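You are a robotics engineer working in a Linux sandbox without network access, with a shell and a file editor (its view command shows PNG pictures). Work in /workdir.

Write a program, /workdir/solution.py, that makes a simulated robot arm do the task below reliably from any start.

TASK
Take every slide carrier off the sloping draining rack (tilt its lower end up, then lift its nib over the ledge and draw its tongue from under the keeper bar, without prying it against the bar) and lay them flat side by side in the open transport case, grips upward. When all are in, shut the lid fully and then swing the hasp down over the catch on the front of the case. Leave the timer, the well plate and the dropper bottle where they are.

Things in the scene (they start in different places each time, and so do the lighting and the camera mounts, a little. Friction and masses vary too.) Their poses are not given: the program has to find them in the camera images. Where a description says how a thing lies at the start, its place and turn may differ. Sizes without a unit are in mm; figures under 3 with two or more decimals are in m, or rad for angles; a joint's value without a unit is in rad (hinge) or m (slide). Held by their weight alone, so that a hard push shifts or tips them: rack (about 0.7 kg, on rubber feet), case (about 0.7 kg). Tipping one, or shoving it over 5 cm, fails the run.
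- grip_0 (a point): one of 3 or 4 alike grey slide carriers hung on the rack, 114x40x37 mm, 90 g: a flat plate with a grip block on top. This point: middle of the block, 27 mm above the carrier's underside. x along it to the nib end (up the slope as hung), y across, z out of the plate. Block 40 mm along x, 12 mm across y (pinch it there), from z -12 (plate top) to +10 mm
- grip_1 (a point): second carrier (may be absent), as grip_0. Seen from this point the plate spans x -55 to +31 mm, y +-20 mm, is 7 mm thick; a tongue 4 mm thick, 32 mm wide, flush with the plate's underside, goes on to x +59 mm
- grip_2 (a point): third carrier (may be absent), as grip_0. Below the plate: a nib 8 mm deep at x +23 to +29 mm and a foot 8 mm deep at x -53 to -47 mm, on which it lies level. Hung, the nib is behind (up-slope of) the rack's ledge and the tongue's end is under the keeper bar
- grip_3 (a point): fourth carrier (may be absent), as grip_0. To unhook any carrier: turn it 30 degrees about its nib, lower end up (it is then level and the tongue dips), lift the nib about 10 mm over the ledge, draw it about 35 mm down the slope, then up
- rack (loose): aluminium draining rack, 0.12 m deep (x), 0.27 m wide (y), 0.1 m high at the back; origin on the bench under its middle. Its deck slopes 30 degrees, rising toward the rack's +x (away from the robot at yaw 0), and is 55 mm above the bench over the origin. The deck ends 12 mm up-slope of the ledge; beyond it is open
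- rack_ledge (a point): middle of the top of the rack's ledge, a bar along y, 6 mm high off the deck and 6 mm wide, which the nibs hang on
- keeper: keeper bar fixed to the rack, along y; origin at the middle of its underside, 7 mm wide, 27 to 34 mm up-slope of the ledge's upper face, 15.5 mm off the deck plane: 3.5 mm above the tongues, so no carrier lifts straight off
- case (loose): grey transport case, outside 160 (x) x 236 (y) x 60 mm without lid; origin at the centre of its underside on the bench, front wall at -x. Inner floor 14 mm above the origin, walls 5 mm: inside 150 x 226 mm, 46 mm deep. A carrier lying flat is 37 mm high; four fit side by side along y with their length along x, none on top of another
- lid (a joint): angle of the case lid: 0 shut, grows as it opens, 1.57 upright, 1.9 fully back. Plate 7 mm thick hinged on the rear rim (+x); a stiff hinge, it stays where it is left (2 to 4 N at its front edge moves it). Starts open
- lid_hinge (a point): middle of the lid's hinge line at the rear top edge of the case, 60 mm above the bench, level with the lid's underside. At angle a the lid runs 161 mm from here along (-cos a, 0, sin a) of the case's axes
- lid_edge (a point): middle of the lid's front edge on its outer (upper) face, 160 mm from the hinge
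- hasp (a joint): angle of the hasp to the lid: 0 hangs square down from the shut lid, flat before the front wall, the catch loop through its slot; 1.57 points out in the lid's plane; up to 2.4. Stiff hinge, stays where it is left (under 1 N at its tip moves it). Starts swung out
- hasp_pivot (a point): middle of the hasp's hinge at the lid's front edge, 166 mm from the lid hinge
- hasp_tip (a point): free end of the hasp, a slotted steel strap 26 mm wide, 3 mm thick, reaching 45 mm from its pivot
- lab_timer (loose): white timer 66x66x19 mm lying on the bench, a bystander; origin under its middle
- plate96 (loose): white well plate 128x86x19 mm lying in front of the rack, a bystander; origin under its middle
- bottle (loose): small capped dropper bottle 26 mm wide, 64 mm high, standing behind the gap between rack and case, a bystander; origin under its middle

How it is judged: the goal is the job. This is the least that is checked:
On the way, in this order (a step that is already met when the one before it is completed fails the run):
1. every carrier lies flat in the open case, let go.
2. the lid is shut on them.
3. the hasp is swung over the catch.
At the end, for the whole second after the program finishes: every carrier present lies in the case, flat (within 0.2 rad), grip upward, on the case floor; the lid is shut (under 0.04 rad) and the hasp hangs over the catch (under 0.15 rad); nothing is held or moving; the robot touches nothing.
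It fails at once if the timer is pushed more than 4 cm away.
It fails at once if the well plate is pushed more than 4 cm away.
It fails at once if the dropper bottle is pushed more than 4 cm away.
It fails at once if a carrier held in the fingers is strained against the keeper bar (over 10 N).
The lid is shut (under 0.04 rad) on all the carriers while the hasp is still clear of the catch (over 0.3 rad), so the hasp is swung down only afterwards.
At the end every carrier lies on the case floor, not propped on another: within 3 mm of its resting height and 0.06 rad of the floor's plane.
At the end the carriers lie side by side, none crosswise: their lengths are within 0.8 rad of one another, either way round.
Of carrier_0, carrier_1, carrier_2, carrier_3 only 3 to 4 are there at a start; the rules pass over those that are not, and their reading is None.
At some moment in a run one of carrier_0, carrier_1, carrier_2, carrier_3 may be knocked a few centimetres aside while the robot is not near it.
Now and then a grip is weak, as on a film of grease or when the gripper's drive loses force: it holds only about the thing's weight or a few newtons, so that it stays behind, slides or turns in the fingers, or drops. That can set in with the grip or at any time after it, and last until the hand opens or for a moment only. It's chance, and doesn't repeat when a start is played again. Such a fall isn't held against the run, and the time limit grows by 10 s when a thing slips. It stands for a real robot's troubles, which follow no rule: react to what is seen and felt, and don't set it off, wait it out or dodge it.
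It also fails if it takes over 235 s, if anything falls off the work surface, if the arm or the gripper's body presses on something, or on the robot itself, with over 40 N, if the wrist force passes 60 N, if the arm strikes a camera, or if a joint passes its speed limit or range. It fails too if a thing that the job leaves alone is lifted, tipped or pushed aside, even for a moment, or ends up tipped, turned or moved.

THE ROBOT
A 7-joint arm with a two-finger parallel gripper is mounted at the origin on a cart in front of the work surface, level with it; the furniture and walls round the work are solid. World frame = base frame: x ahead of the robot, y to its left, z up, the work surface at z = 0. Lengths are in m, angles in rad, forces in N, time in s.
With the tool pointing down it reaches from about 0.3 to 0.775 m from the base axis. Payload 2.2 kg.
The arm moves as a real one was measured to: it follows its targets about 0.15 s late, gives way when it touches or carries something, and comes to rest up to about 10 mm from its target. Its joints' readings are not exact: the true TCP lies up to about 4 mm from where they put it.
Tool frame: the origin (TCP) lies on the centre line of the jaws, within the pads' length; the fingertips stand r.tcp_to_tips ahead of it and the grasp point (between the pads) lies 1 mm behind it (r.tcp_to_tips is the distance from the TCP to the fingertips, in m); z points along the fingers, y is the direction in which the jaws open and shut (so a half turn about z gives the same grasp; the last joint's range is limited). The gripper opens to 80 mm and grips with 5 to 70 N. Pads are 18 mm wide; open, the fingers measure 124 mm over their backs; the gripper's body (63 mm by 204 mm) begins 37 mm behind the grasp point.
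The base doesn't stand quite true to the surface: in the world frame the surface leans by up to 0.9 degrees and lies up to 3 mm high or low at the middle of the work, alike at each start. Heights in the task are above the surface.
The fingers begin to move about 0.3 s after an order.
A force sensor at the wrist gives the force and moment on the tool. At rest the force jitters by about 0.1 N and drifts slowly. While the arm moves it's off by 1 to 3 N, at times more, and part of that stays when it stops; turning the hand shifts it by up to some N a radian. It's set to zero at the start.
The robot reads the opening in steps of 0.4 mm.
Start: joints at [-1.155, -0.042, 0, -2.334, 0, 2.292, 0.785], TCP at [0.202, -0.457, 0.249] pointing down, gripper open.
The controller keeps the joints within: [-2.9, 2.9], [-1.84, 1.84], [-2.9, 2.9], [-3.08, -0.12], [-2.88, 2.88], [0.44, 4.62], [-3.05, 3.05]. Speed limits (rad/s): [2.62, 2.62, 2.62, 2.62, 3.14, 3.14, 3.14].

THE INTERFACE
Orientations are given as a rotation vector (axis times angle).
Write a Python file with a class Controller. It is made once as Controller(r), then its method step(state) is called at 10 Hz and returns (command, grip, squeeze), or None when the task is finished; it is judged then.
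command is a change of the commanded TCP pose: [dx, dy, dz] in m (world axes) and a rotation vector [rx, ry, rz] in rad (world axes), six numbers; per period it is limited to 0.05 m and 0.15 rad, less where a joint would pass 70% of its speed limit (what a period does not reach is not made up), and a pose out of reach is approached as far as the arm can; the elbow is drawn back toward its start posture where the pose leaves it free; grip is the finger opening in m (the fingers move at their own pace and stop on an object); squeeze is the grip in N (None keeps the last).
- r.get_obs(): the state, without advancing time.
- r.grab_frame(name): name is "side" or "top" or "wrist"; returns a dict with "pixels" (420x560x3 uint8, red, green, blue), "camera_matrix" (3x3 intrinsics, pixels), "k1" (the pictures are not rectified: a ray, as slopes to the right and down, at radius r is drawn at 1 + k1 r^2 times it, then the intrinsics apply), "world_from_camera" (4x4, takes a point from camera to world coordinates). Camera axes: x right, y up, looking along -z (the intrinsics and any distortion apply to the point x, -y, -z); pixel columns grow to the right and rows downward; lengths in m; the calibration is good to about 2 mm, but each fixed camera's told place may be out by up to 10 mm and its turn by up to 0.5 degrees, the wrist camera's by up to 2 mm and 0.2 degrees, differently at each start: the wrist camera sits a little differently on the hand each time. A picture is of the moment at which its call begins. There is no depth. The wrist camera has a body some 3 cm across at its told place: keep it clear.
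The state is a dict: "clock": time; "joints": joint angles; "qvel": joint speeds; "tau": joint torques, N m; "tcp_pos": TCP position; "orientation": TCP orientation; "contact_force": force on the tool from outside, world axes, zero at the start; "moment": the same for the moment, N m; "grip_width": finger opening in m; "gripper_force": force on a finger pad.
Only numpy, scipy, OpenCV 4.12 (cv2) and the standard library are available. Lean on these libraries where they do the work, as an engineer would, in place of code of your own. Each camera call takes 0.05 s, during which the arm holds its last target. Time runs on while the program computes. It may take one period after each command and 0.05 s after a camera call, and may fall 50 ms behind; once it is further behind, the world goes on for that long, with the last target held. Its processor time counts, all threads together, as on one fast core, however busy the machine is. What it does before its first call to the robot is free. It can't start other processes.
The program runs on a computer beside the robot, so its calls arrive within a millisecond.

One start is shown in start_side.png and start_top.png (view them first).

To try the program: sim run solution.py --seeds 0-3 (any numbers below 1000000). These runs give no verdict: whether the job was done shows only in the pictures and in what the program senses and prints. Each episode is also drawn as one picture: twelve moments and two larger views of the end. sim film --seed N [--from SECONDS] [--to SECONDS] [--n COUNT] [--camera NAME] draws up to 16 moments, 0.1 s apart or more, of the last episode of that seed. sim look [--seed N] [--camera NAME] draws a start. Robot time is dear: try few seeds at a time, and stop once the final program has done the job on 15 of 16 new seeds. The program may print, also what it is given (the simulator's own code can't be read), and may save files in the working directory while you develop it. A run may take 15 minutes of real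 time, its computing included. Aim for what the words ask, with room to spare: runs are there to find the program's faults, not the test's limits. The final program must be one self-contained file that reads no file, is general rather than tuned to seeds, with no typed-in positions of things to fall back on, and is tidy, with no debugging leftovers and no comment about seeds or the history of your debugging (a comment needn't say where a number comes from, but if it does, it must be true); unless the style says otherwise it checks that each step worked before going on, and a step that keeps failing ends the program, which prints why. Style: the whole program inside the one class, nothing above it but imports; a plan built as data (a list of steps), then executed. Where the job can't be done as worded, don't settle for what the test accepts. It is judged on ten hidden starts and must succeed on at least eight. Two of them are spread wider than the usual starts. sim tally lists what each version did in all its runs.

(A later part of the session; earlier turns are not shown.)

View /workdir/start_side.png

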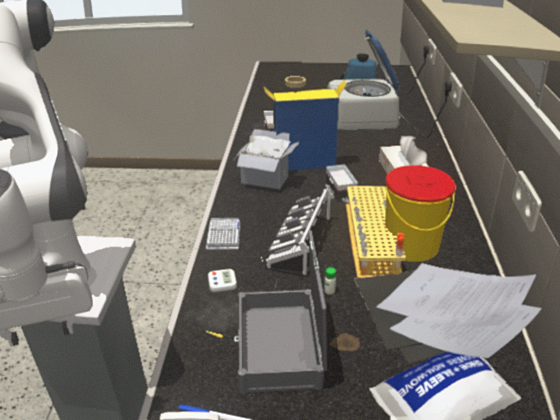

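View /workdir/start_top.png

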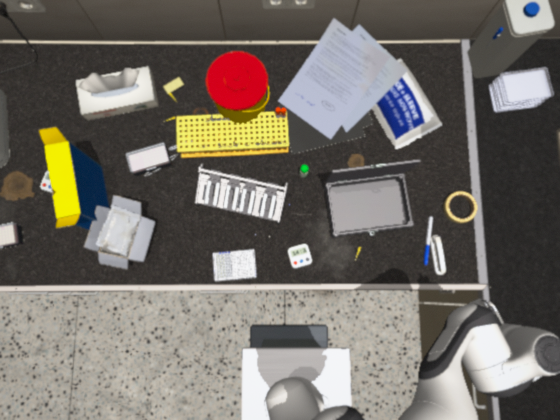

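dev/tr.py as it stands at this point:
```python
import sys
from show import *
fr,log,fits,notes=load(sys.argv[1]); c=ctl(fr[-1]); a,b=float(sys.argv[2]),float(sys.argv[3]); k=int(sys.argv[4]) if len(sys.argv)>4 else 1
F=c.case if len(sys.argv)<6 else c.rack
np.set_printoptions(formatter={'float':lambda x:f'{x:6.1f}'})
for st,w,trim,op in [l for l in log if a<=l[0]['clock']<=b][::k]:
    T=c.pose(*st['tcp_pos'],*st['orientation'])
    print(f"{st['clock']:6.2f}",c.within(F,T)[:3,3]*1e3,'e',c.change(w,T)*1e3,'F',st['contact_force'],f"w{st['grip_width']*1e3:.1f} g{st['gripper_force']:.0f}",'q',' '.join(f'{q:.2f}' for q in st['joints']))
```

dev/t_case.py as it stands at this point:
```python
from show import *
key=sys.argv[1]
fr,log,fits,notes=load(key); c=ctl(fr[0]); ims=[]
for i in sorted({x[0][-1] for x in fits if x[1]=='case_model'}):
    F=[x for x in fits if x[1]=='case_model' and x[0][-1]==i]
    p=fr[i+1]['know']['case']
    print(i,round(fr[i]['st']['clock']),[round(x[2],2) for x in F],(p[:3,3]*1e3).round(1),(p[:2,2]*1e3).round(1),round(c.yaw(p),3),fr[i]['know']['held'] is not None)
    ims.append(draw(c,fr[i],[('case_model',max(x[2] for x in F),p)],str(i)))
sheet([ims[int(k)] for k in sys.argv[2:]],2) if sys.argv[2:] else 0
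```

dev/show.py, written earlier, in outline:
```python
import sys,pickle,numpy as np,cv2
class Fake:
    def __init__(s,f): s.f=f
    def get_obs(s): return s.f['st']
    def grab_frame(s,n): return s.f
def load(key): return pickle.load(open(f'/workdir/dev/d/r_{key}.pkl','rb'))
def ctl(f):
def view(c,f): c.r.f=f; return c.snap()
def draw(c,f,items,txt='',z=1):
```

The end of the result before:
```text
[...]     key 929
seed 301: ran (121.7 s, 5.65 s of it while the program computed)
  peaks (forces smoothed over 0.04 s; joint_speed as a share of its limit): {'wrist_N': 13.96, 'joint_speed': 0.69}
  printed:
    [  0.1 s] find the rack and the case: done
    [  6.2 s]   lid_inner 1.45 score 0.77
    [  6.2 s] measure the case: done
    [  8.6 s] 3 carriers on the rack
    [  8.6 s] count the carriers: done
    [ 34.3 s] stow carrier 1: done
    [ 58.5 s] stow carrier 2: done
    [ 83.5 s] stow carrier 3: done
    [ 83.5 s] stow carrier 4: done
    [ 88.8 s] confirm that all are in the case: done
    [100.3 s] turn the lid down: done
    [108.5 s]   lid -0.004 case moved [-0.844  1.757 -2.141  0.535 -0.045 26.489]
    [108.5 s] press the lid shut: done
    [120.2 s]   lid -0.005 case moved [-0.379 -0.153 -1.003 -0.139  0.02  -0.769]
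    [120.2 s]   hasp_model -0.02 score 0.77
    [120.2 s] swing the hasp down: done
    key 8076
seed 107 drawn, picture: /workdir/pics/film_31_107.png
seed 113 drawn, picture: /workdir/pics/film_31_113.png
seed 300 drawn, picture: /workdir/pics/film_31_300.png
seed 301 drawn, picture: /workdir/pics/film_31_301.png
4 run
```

```bash
cd /workdir/dev; python3 tr.py 8126 76 90 2; python3 show.py 8126 | grep -v "^\[" | tail -22;  python3 t_case.py 8126; python3 show.py 8126 14 19 20 21; cd ..; sim film --seed 107 --from 76 --to 86 --n 6 --camera side
```

View /workdir/m.png

View /workdir/pics/film_31_107.png

```text
 76.02 [  63.8  499.4  116.8] e [   3.0    0.4  -14.4    9.5  -11.9    3.9] F [  -1.4    0.7   -1.3] w11.7 g30 q 0.45 0.38 0.01 -2.16 0.03 2.55 -2.07
 76.22 [  63.7  499.9  134.9] e [   2.8    0.9   -6.7   15.4  -23.1    2.2] F [  -1.7    0.5   -0.9] w11.7 g30 q 0.45 0.33 0.01 -2.17 0.03 2.53 -2.07
 76.42 [  63.8  500.0  148.3] e [   2.7    4.4    1.9   16.9  -24.4    1.9] F [  -1.1    0.6   -1.0] w11.7 g30 q 0.45 0.31 0.01 -2.17 0.03 2.51 -2.07
 76.62 [  60.4  493.9  149.0] e [  -0.7   22.4   -2.8    9.5   -5.4   -0.3] F [  -2.3    1.6   -1.1] w11.7 g30 q 0.45 0.30 0.01 -2.18 0.03 2.49 -2.07
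 76.82 [  57.2  459.7  150.3] e [   0.2   33.7   -4.3   -0.4   13.6  -13.8] F [  -1.6   -0.5    0.4] w11.7 g30 q 0.42 0.27 -0.02 -2.22 0.03 2.49 -2.10
 77.02 [  50.3  408.0  155.6] e [   0.3   29.9    1.0   -7.4   29.3  -19.3] F [   0.2   -1.7   -0.6] w11.7 g30 q 0.36 0.22 -0.05 -2.27 0.03 2.50 -2.17
 77.22 [  41.1  359.4  155.3] e [  -2.2   28.7    0.7   -8.9   34.3  -18.9] F [  -1.0   -1.6   -2.0] w11.7 g30 q 0.30 0.19 -0.08 -2.33 0.03 2.53 -2.25
 77.42 [  33.4  311.9  155.0] e [  -3.5   29.0    0.4   -6.2   34.6  -18.9] F [  -1.8    0.8    0.1] w11.7 g30 q 0.24 0.17 -0.11 -2.36 0.04 2.56 -2.34
 77.62 [  25.8  263.8  155.5] e [  -4.6   28.6    0.9   -2.8   34.2  -19.3] F [  -1.4    2.2    0.2] w11.7 g30 q 0.17 0.15 -0.14 -2.39 0.06 2.58 -2.43
 77.82 [  17.3  216.5  155.6] e [  -4.8   28.7    1.0    0.5   35.1  -19.3] F [  -0.5    0.3   -1.5] w11.7 g30 q 0.11 0.15 -0.16 -2.39 0.08 2.60 -2.53
 78.02 [   4.6  170.4  155.5] e [  -7.6   29.2    0.9    4.6   38.6  -19.0] F [  -1.4    1.5   -1.7] w11.7 g30 q 0.03 0.15 -0.18 -2.40 0.10 2.61 -2.63
 78.22 [  -6.1  125.0  160.0] e [ -12.7   30.6    5.4    7.6   26.6  -18.4] F [  -1.2    1.1   -2.6] w11.7 g30 q -0.04 0.15 -0.20 -2.39 0.14 2.63 -2.74
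 78.42 [ -13.1   79.2  164.2] e [ -17.1   32.2    9.6    8.8   18.6  -17.6] F [  -2.4   -0.3   -1.0] w11.7 g30 q -0.12 0.17 -0.20 -2.35 0.17 2.63 -2.84
 78.62 [ -16.3   33.5  163.1] e [ -15.0   16.7    8.5    2.5    9.6  -21.3] F [  -2.3   -0.1   -0.7] w11.7 g30 q -0.20 0.22 -0.20 -2.29 0.21 2.63 -2.93
 78.82 [ -15.8    9.5  159.6] e [ -10.6   -0.8    5.0   -2.7    4.3  -20.6] F [  -1.4   -0.3   -1.4] w11.7 g30 q -0.25 0.26 -0.18 -2.25 0.22 2.63 -2.97
 79.02 [ -10.7   10.2  157.4] e [  -5.7    0.8    2.7    2.8    1.8  -13.8] F [  -0.8    0.3   -1.0] w11.7 g30 q -0.28 0.27 -0.15 -2.23 0.22 2.63 -2.98
 79.72 [  -6.5   11.5  155.4] e [  -1.8    3.0    8.0   10.2  -24.9  -24.7] F [  -0.2    0.4   -0.4] w11.7 g30 q -0.30 0.28 -0.12 -2.22 0.22 2.63 -2.98
 79.92 [  -6.4   12.3  145.2] e [  -1.8    4.2   14.5   14.3  -58.4  -49.8] F [  -2.0    0.3    0.7] w11.7 g30 q -0.31 0.31 -0.11 -2.21 0.20 2.62 -2.99
 80.12 [  -6.8   12.2  126.7] e [  -2.0    4.4   12.7   11.6  -57.4  -49.3] F [  -0.9    0.1   -1.2] w11.7 g30 q -0.32 0.36 -0.10 -2.17 0.14 2.58 -2.99
 80.32 [  -5.6   10.7  109.7] e [  -0.6    3.3    2.9    5.5  -30.9  -24.1] F [  -0.5    0.5   -1.6] w11.7 g30 q -0.32 0.41 -0.10 -2.13 0.08 2.55 -2.99
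 80.52 [  -4.5    8.1  104.0] e [   1.0    1.0   -1.4    0.9   -7.2   -1.1] F [  -1.2    0.9   -0.8] w11.7 g30 q -0.33 0.43 -0.09 -2.11 0.06 2.53 -3.00
 80.72 [  -5.3    6.5  104.0] e [   0.5   -0.7    5.7    0.5    0.3    2.7] F [  -0.8    0.4   -1.0] w11.7 g30 q -0.34 0.43 -0.09 -2.10 0.05 2.52 -3.00
 80.92 [  -7.9    8.6   95.6] e [  -2.5    0.9    8.7    7.8   12.9    2.7] F [  -0.6    0.1   -1.0] w11.7 g30 q -0.34 0.45 -0.08 -2.10 0.05 2.52 -3.00
 81.12 [  -8.8   10.3   84.0] e [  -3.7    2.3    8.5   13.9   24.2    3.8] F [  -1.3    0.8   -0.2] w11.7 g30 q -0.35 0.47 -0.08 -2.09 0.05 2.53 -3.00
 81.32 [  -7.7    8.3   78.1] e [   0.9   -1.1   -0.5   -1.6   -4.1   -1.0] F [  -2.1    1.4    5.6] w11.7 g30 q -0.35 0.49 -0.07 -2.09 0.05 2.54 -3.00
 81.52 [  -6.9    8.4   78.5] e [   1.7   -0.8   -0.1   -1.8   -4.8    4.9] F [  -1.0    0.8   -0.4] w11.7 g30 q -0.36 0.49 -0.06 -2.09 0.04 2.54 -3.00
 81.72 [  -6.7    8.1   79.0] e [   2.0   -1.1  -17.5   -1.1   -3.6    6.4] F [  -1.0    1.2   -0.9] w11.7 g30 q -0.36 0.49 -0.06 -2.09 0.04 2.54 -3.00
 81.92 [  -2.7    5.1   95.6] e [   6.2   -3.2  -37.8   -2.8    9.5   21.0] F [  -1.7    0.1   -1.2] w11.7 g30 q -0.36 0.46 -0.06 -2.07 0.03 2.50 -3.00
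 82.12 [   0.6    0.8  137.1] e [   8.7   -6.7  -16.6  -10.0   61.9   71.7] F [   1.1   -1.0   -1.3] w11.7 g30 q -0.37 0.39 -0.06 -2.07 0.03 2.45 -2.99
 82.32 [  -1.9    2.1  156.2] e [   4.4   -5.7    1.2   -1.0   89.4   82.0] F [   0.3    1.4    0.2] w11.7 g30 q -0.39 0.33 -0.05 -2.12 0.07 2.48 -2.97
 82.52 [  -3.2    4.9  151.1] e [   2.3   -3.2   -3.9    5.8   42.8   37.5] F [  -1.3    1.4   -0.4] w11.7 g30 q -0.41 0.31 -0.03 -2.17 0.13 2.57 -2.96
 83.22 [  -3.9    7.6  151.5] e [   1.3   -0.5    3.7    7.8  -15.2  -17.3] F [  -1.1    0.4   -0.5] w11.7 g30 q -0.41 0.30 -0.02 -2.20 0.15 2.62 -2.94
 83.42 [  -7.3   11.4  145.5] e [  -2.6    3.1   14.6   15.8  -59.8  -61.4] F [   0.2    0.2    0.1] w11.7 g30 q -0.41 0.30 -0.01 -2.21 0.14 2.62 -2.94
 83.62 [ -10.6   12.8  129.3] e [  -6.0    4.3   15.2    8.6  -76.4  -68.4] F [  -1.0   -0.9   -0.9] w11.7 g30 q -0.41 0.34 -0.01 -2.20 0.09 2.61 -2.94
 83.82 [  -9.5   11.3  111.9] e [  -4.5    3.2    5.0    4.1  -53.0  -46.8] F [  -0.5    0.6   -1.3] w11.7 g30 q -0.41 0.39 -0.01 -2.16 0.04 2.58 -2.95
 84.02 [  -6.9    9.2  105.6] e [  -1.6    1.7   -1.3    1.3  -26.5  -20.3] F [  -0.2    0.3   -1.1] w11.7 g30 q -0.41 0.42 -0.01 -2.13 0.01 2.56 -2.95
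 84.22 [  -5.6    7.7  107.1] e [  -0.0    0.4    1.6    0.5  -10.8   -5.1] F [  -0.7    0.8   -0.3] w11.7 g30 q -0.41 0.42 -0.01 -2.11 0.00 2.53 -2.95
 84.42 [  -5.7    7.5  105.5] e [  -0.1    0.2    7.2    1.4   -0.9    0.0] F [  -0.7    1.0   -0.5] w11.7 g30 q -0.41 0.43 -0.01 -2.10 -0.01 2.52 -2.95
 84.62 [  -6.7    8.1   97.3] e [  -1.2    0.6   10.4    5.9   10.2    0.3] F [  -0.6    0.2   -1.1] w11.7 g30 q -0.41 0.45 -0.01 -2.10 -0.01 2.52 -2.95
 84.82 [  -9.5    9.9   83.7] e [  -4.2    1.9    8.2   12.9   26.4    0.4] F [  -1.7    0.1   -0.9] w11.7 g30 q -0.41 0.47 -0.01 -2.09 -0.01 2.52 -2.95
 85.02 [  -8.7    9.2   77.7] e [   1.3   -0.7    0.2   -2.2   -4.5    0.0] F [  -2.8    1.2    6.2] w11.7 g30 q -0.41 0.49 -0.01 -2.09 -0.01 2.54 -2.95
 85.22 [  -8.3    8.9   78.0] e [   1.7   -0.9    0.6   -2.4   -5.1    0.1] F [  -0.3    0.4    0.1] w11.7 g30 q -0.41 0.49 -0.01 -2.09 -0.01 2.54 -2.95
 85.42 [  -8.1    8.8   78.4] e [   1.9   -0.9  -17.2   -1.8   -3.7    0.0] F [  -0.6    0.4   -1.6] w11.7 g30 q -0.41 0.49 -0.01 -2.09 -0.01 2.54 -2.95
 85.62 [  -4.2    6.2   94.1] e [   5.8   -2.8  -39.0   -2.7   10.6   10.9] F [  -1.8    0.3   -2.4] w11.7 g30 q -0.41 0.46 -0.01 -2.07 -0.01 2.50 -2.95
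 85.82 [   0.5    3.0  136.2] e [   9.0   -4.7  -17.5  -14.7   66.4   69.5] F [   0.0    0.9    0.1] w11.7 g30 q -0.41 0.38 -0.01 -2.07 -0.01 2.44 -2.95
 86.02 [  -1.3    4.4  155.9] e [   4.8   -3.4    1.0   -7.1   94.4   83.4] F [  -2.0    0.7    0.1] w11.7 g30 q -0.42 0.33 -0.01 -2.12 0.04 2.47 -2.95
 86.22 [  -3.7    4.7  150.7] e [   1.9   -3.4   -4.4   -1.8   47.3   39.1] F [  -1.1    0.1   -2.3] w11.7 g30 q -0.42 0.31 -0.01 -2.17 0.10 2.57 -2.94
 86.90 [  -4.5    7.5  152.8] e [   0.7   -0.8    0.2    1.0   -7.0  -10.2] F [  -1.3    0.4   -1.1] w11.7 g30 q -0.43 0.29 0.00 -2.21 0.13 2.64 -2.93
 87.10 [  -5.2    9.7  151.2] e [  -0.3    1.6   10.6    7.9  -48.3  -45.0] F [  -0.8    0.9   -0.3] w11.7 g30 q -0.43 0.29 0.01 -2.22 0.13 2.64 -2.93
 87.30 [  -9.3   12.5  139.8] e [  -4.6    4.1   18.5    8.9  -88.1  -74.1] F [  -1.1   -0.2   -0.4] w11.7 g30 q -0.43 0.31 0.01 -2.22 0.10 2.63 -2.93
 87.50 [ -10.5   13.4  120.1] e [  -5.8    5.1   10.9    7.3  -72.4  -59.3] F [  -1.8    0.4   -0.1] w11.7 g30 q -0.43 0.36 0.01 -2.18 0.04 2.59 -2.93
 87.70 [  -7.5   12.1  107.9] e [  -2.6    4.5    1.0    4.9  -40.7  -31.4] F [  -0.2    0.9   -1.5] w11.7 g30 q -0.43 0.41 0.01 -2.14 0.00 2.56 -2.93
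 87.90 [  -5.9    9.3  106.4] e [  -0.5    2.0   -0.4    2.7  -19.8  -12.3] F [  -1.2    0.5   -0.5] w11.7 g30 q -0.43 0.42 0.01 -2.11 -0.02 2.53 -2.93
 88.10 [  -5.8    7.4  107.2] e [  -0.1    0.1    4.7    1.2   -5.2   -2.4] F [  -1.0    0.3   -0.3] w11.7 g30 q -0.43 0.43 0.00 -2.10 -0.03 2.51 -2.94
 88.30 [  -6.2    7.4  102.0] e [  -0.5    0.1    9.5    2.4    3.9    0.2] F [  -0.9    0.3   -0.4] w11.7 g30 q -0.42 0.44 0.00 -2.09 -0.03 2.50 -2.94
 88.50 [  -8.3    8.9   90.7] e [  -2.8    1.1    9.5    9.3   20.0    0.3] F [  -1.7    1.0   -0.5] w11.7 g30 q -0.42 0.46 0.00 -2.09 -0.03 2.50 -2.94
 88.70 [ -10.3    9.8   77.3] e [  -4.9    1.7    6.2   12.7   28.0    0.3] F [  -6.1    2.2   13.1] w11.7 g30 q -0.42 0.49 -0.00 -2.08 -0.03 2.52 -2.94
 88.90 [  -8.8    8.4   77.9] e [   1.7   -1.1    0.6   -2.7   -5.2   -0.1] F [  -0.6    0.1   -0.3] w11.7 g30 q -0.42 0.49 -0.00 -2.08 -0.03 2.52 -2.94
 89.10 [  -8.9    8.5   77.8] e [   1.5   -1.0   -5.6   -2.5   -4.5   -0.0] F [  -0.5    0.2    0.4] w11.7 g30 q -0.42 0.49 -0.00 -2.08 -0.03 2.52 -2.94
 89.30 [  -7.2    7.4   82.1] e [   3.5   -1.8  -32.3   -1.7   -1.9    0.1] F [  -0.7    1.3   -1.8] w11.7 g30 q -0.42 0.49 -0.00 -2.07 -0.03 2.51 -2.94
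 89.50 [  -2.3    3.7  115.2] e [   7.7   -4.5  -31.7   -9.8   39.1   35.1] F [  -1.5    0.5    0.3] w11.7 g30 q -0.42 0.43 -0.00 -2.06 -0.03 2.45 -2.94
 89.70 [  -0.5    2.7  151.4] e [   6.9   -4.9   -3.5  -16.5  100.4   87.0] F [  -1.0    1.3    0.8] w11.7 g30 q -0.42 0.35 -0.00 -2.08 -0.01 2.43 -2.94
 89.90 [  -3.0    4.0  154.0] e [   2.7   -4.0   -1.0   -5.9   80.3   64.8] F [  -0.9    0.1   -0.6] w11.7 g30 q -0.43 0.32 -0.00 -2.15 0.06 2.52 -2.93
42.7 hold True [-0.403  1.299  0.067] 0.019 0.96
46.1 hold True [-0.448  1.281  0.318] 0.017 0.96
47.7 hold True [-0.412  1.291  0.166] 0.021 0.96
52.4 hold True [-0.543  1.34   0.672] 0.010 0.96
52.4 seen [ -5.9 -82.4  41.1]
58.5 touch True [ -6.563 -35.599  40.542]
61.0 seen [ -5.9 -83.1  39. ] [ -6.2 -36.8  40. ]
64.5 seen [ 1.5 35.5 29.4] [ 1.8 83.6 27.9]
68.4 touch False [ 89.194 499.101  82.339]
69.4 hold True [0.17  1.149 0.827] 0.015 0.94
72.7 hold True [0.33  1.485 0.429] 0.012 0.95
74.3 hold True [0.3   1.455 0.572] 0.008 0.94
79.0 hold True [0.248 1.551 0.51 ] 0.016 0.95
79.0 seen [ -5.7 -83.3  39.4] [ -6.5 -37.   39.6]
82.5 hold True [0.315 1.417 0.632] 0.017 0.94
82.5 seen [ -5.3 -83.8  37.6] [ -6.4 -36.7  39.6]
86.3 hold True [0.347 1.393 0.33 ] 0.036 0.96
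86.3 seen [ -6.2 -82.5  40.7] [ -6.5 -36.8  39.6]
90.2 hold True [0.387 1.397 0.137] 0.048 0.96
90.2 seen [ -5.9 -83.1  39.7] [ -6.5 -36.8  39.6]
94.1 hold True [0.382 1.544 0.391] 0.061 0.96
94.1 seen [ -5.9 -83.   39.8] [ -6.5 -36.8  39.6]
1 7 [np.float64(0.95), np.float64(0.95), np.float64(0.62), np.float64(0.58)] [ 534.1 -245.3   -0. ] [-0.5  0.4] 0.179 False
7 26 [np.float64(0.82)] [ 533.6 -244.4    0.4] [-0.1  0. ] 0.181 True
8 35 [np.float64(0.91)] [ 533.9 -245.3    0.1] [-0.3  0.1] 0.179 False
13 52 [np.float64(0.91)] [ 534.  -245.     0.2] [-0.2  0.1] 0.179 True
14 61 [np.float64(0.92)] [ 534.  -245.2    0.2] [-0.4  0.1] 0.179 False
19 79 [np.float64(0.9)] [ 534.2 -244.9    0.6] [-0.3  0. ] 0.181 True
20 83 [np.float64(0.89)] [ 534.1 -245.2    0.6] [-0.2  0.2] 0.18 True
21 86 [np.float64(0.9)] [ 534.1 -245.1    0.6] [-0.2  0.2] 0.18 True
22 90 [np.float64(0.89)] [ 534.1 -245.1    0.5] [-0.2  0.2] 0.181 True
picture: /workdir/pics/part_3_107.png
Traceback (most recent call last):
  File "/workdir/dev/t_case.py", line 6, in <module>
    p=fr[i+1]['know']['case']
      ~~^^^^^
IndexError: list index out of range
```

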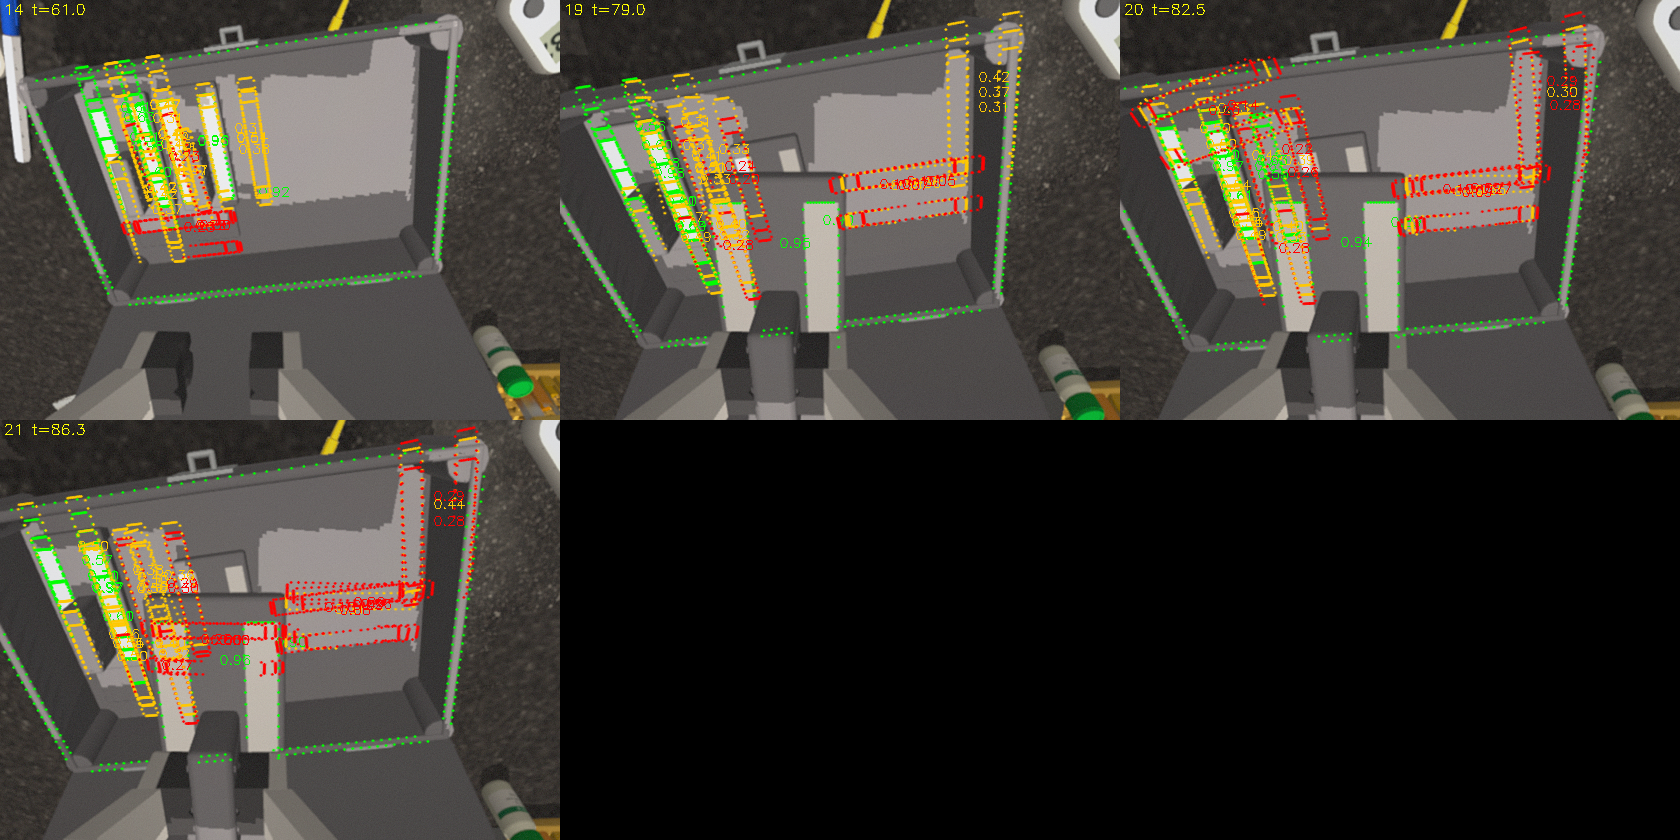

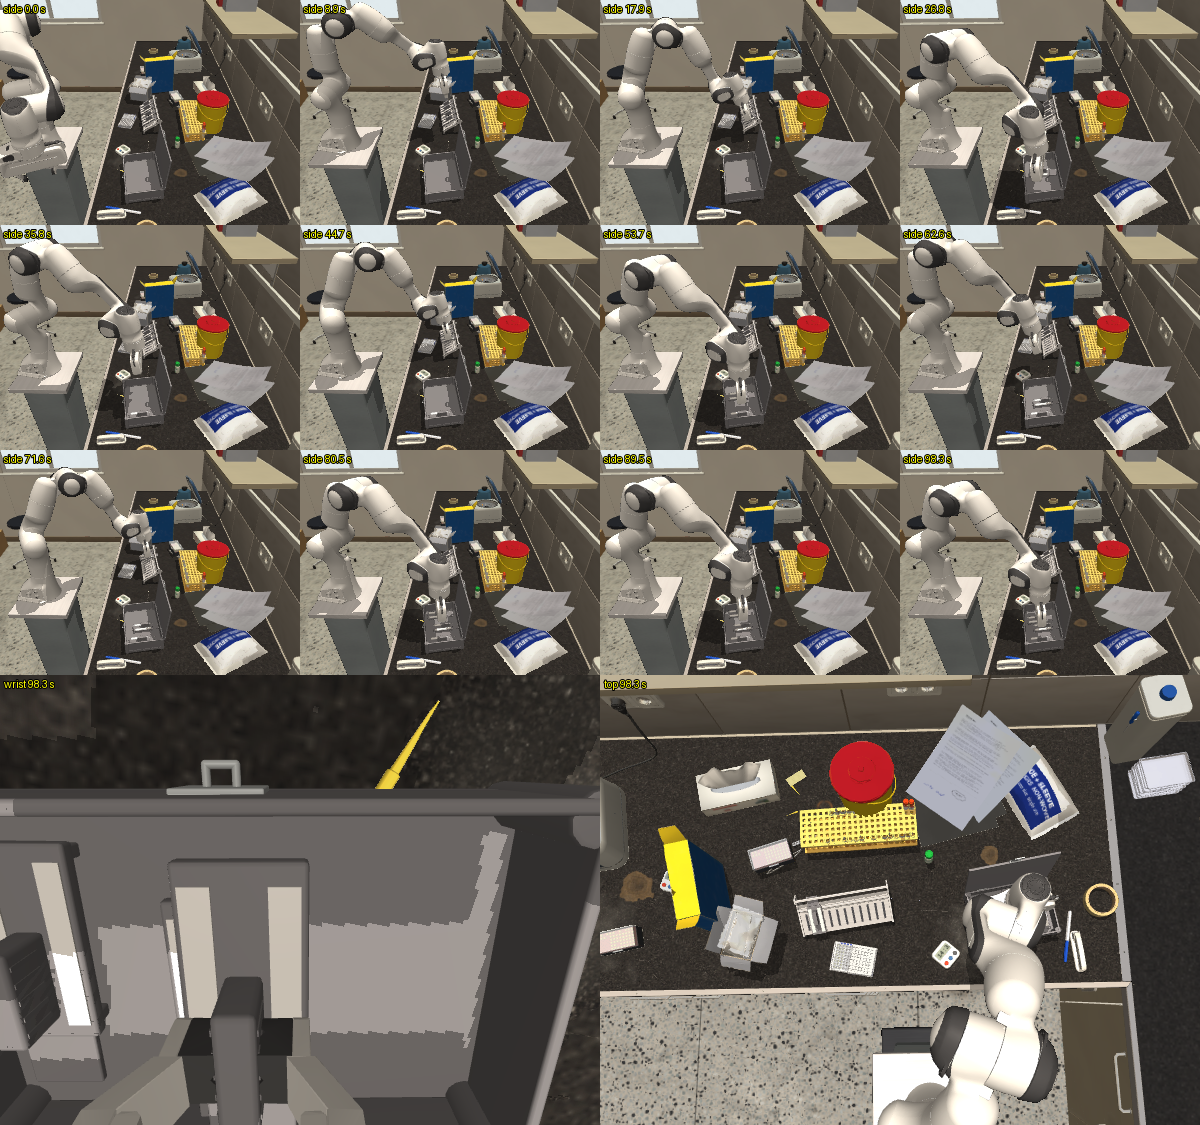

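```bash
cd /workdir/dev; cat > t_nb.py <<'E'
from show import *
import glob,os
def drain(g):
    try:
        while True: next(g)
    except StopIteration as s: return s.value
for key in '8126 4171 929 8076 9054 5572 3886 7725 7766 4542 5092 7919'.split():
    fr,log,fits,notes=load(key)
    for i in sorted({x[0][-1] for x in fits if x[1]=='case_model'}):
        if fr[i]['know']['held'] is None or not fr[i]['know']['inside']: continue
        c=ctl(fr[i]); c.travel=lambda *a:iter(()); o=c.with_unseen
        def wu(v,seen,known,*a):
            y=c.within(c.case,c.tcp())[1,3]
            print(key,i,f'hand {y*1e3:.0f}',' '.join(f"[{c.within(c.case,k)[1,3]*1e3:.0f} vis {len(c.trace(v,c.strips,k)[0])/len(c.strips.edges):.2f} sc {c.score([v],c.strips,k):.2f} {'seen' if any(c.overlap(k,s) for s in seen) else 'UNSEEN'}]" for k in known))
            return o(v,seen,known,*a)
        c.with_unseen=wu; drain(c.look_in_case())
E
python3 t_nb.py
```

```text
8126 13 hand -37 [-83 vis 0.46 sc 0.95 seen]
8126 19 hand 10 [-83 vis 0.73 sc 0.97 seen] [-37 vis 0.50 sc 0.27 UNSEEN]
8126 20 hand 5 [-83 vis 0.73 sc 0.97 seen] [-37 vis 0.51 sc 0.25 UNSEEN]
8126 21 hand 5 [-84 vis 0.73 sc 0.97 seen] [-37 vis 0.51 sc 0.28 UNSEEN]
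8126 22 hand 6 [-82 vis 0.73 sc 0.98 seen] [-37 vis 0.51 sc 0.28 UNSEEN]
8126 23 hand 5 [-83 vis 0.73 sc 0.98 seen] [-37 vis 0.51 sc 0.28 UNSEEN]
4171 13 hand -35 [-80 vis 0.50 sc 0.94 seen]
4171 19 hand 8 [-81 vis 0.73 sc 0.98 seen] [-36 vis 0.49 sc 0.97 seen]
929 17 hand -34 [-79 vis 0.50 sc 0.96 seen]
929 23 hand 14 [-79 vis 0.73 sc 0.97 seen] [-34 vis 0.60 sc 0.98 seen]
8076 13 hand -36 [-81 vis 0.50 sc 0.97 seen]
8076 19 hand 9 [-82 vis 0.73 sc 0.97 seen] [-36 vis 0.47 sc 0.98 seen]
9054 13 hand -34 [-81 vis 0.50 sc -0.16 seen]
9054 19 hand -1 [-93 vis 0.73 sc 0.93 seen] [-47 vis 0.49 sc 0.96 seen]
9054 25 hand 45 [-93 vis 0.43 sc 0.97 seen] [-47 vis 0.73 sc 0.98 seen] [-1 vis 0.55 sc 0.96 seen]
5572 13 hand -32 [-79 vis 0.50 sc 0.97 seen]
5572 19 hand 15 [-79 vis 0.73 sc 0.98 seen] [-33 vis 0.60 sc 0.98 seen]
3886 13 hand -36 [-81 vis 0.52 sc 0.95 seen]
3886 19 hand 12 [-81 vis 0.73 sc 0.97 seen] [-36 vis 0.54 sc 0.95 seen]
3886 25 hand 57 [-80 vis 0.50 sc 0.92 seen] [-35 vis 0.73 sc 0.95 seen] [10 vis 0.50 sc 0.95 seen]
7725 20 hand -31 [-79 vis 0.49 sc 0.95 seen]
7725 26 hand 15 [-78 vis 0.73 sc 0.96 seen] [-33 vis 0.53 sc 0.95 seen]
7725 32 hand 59 [-78 vis 0.50 sc 0.97 seen] [-33 vis 0.73 sc 0.96 seen] [11 vis 0.50 sc 0.95 seen]
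7766 13 hand -37 [-82 vis 0.53 sc 0.95 seen]
7766 21 hand 39 [-83 vis 0.63 sc 0.97 seen] [-37 vis 0.56 sc 0.98 seen]
7766 27 hand -1 [-82 vis 0.66 sc 0.98 seen] [-37 vis 0.51 sc 0.92 seen] [41 vis 0.90 sc 0.98 seen]
7766 31 hand 7 [-82 vis 0.73 sc 0.98 seen] [-36 vis 0.44 sc 0.94 seen]
7766 42 hand 53 [-83 vis 0.50 sc 0.97 seen] [-37 vis 0.73 sc 0.97 seen] [8 vis 0.50 sc 0.91 seen]
4542 15 hand -35 [-80 vis 0.56 sc 0.15 seen]
4542 23 hand 12 [-78 vis 0.73 sc 0.97 seen] [-32 vis 0.57 sc 0.97 seen]
4542 29 hand 59 [-78 vis 0.49 sc 0.96 seen] [-32 vis 0.73 sc 0.95 seen] [12 vis 0.59 sc 0.95 seen]
5092 13 hand -32 [-83 vis 0.58 sc 0.98 seen]
5092 22 hand 10 [-83 vis 0.73 sc -0.17 seen] [-38 vis 0.50 sc -0.05 seen]
7919 13 hand -36 [-81 vis 0.44 sc 0.00 UNSEEN]
7919 19 hand 12 [-34 vis 0.49 sc 0.97 seen] [-85 vis 0.73 sc 0.98 seen]
```

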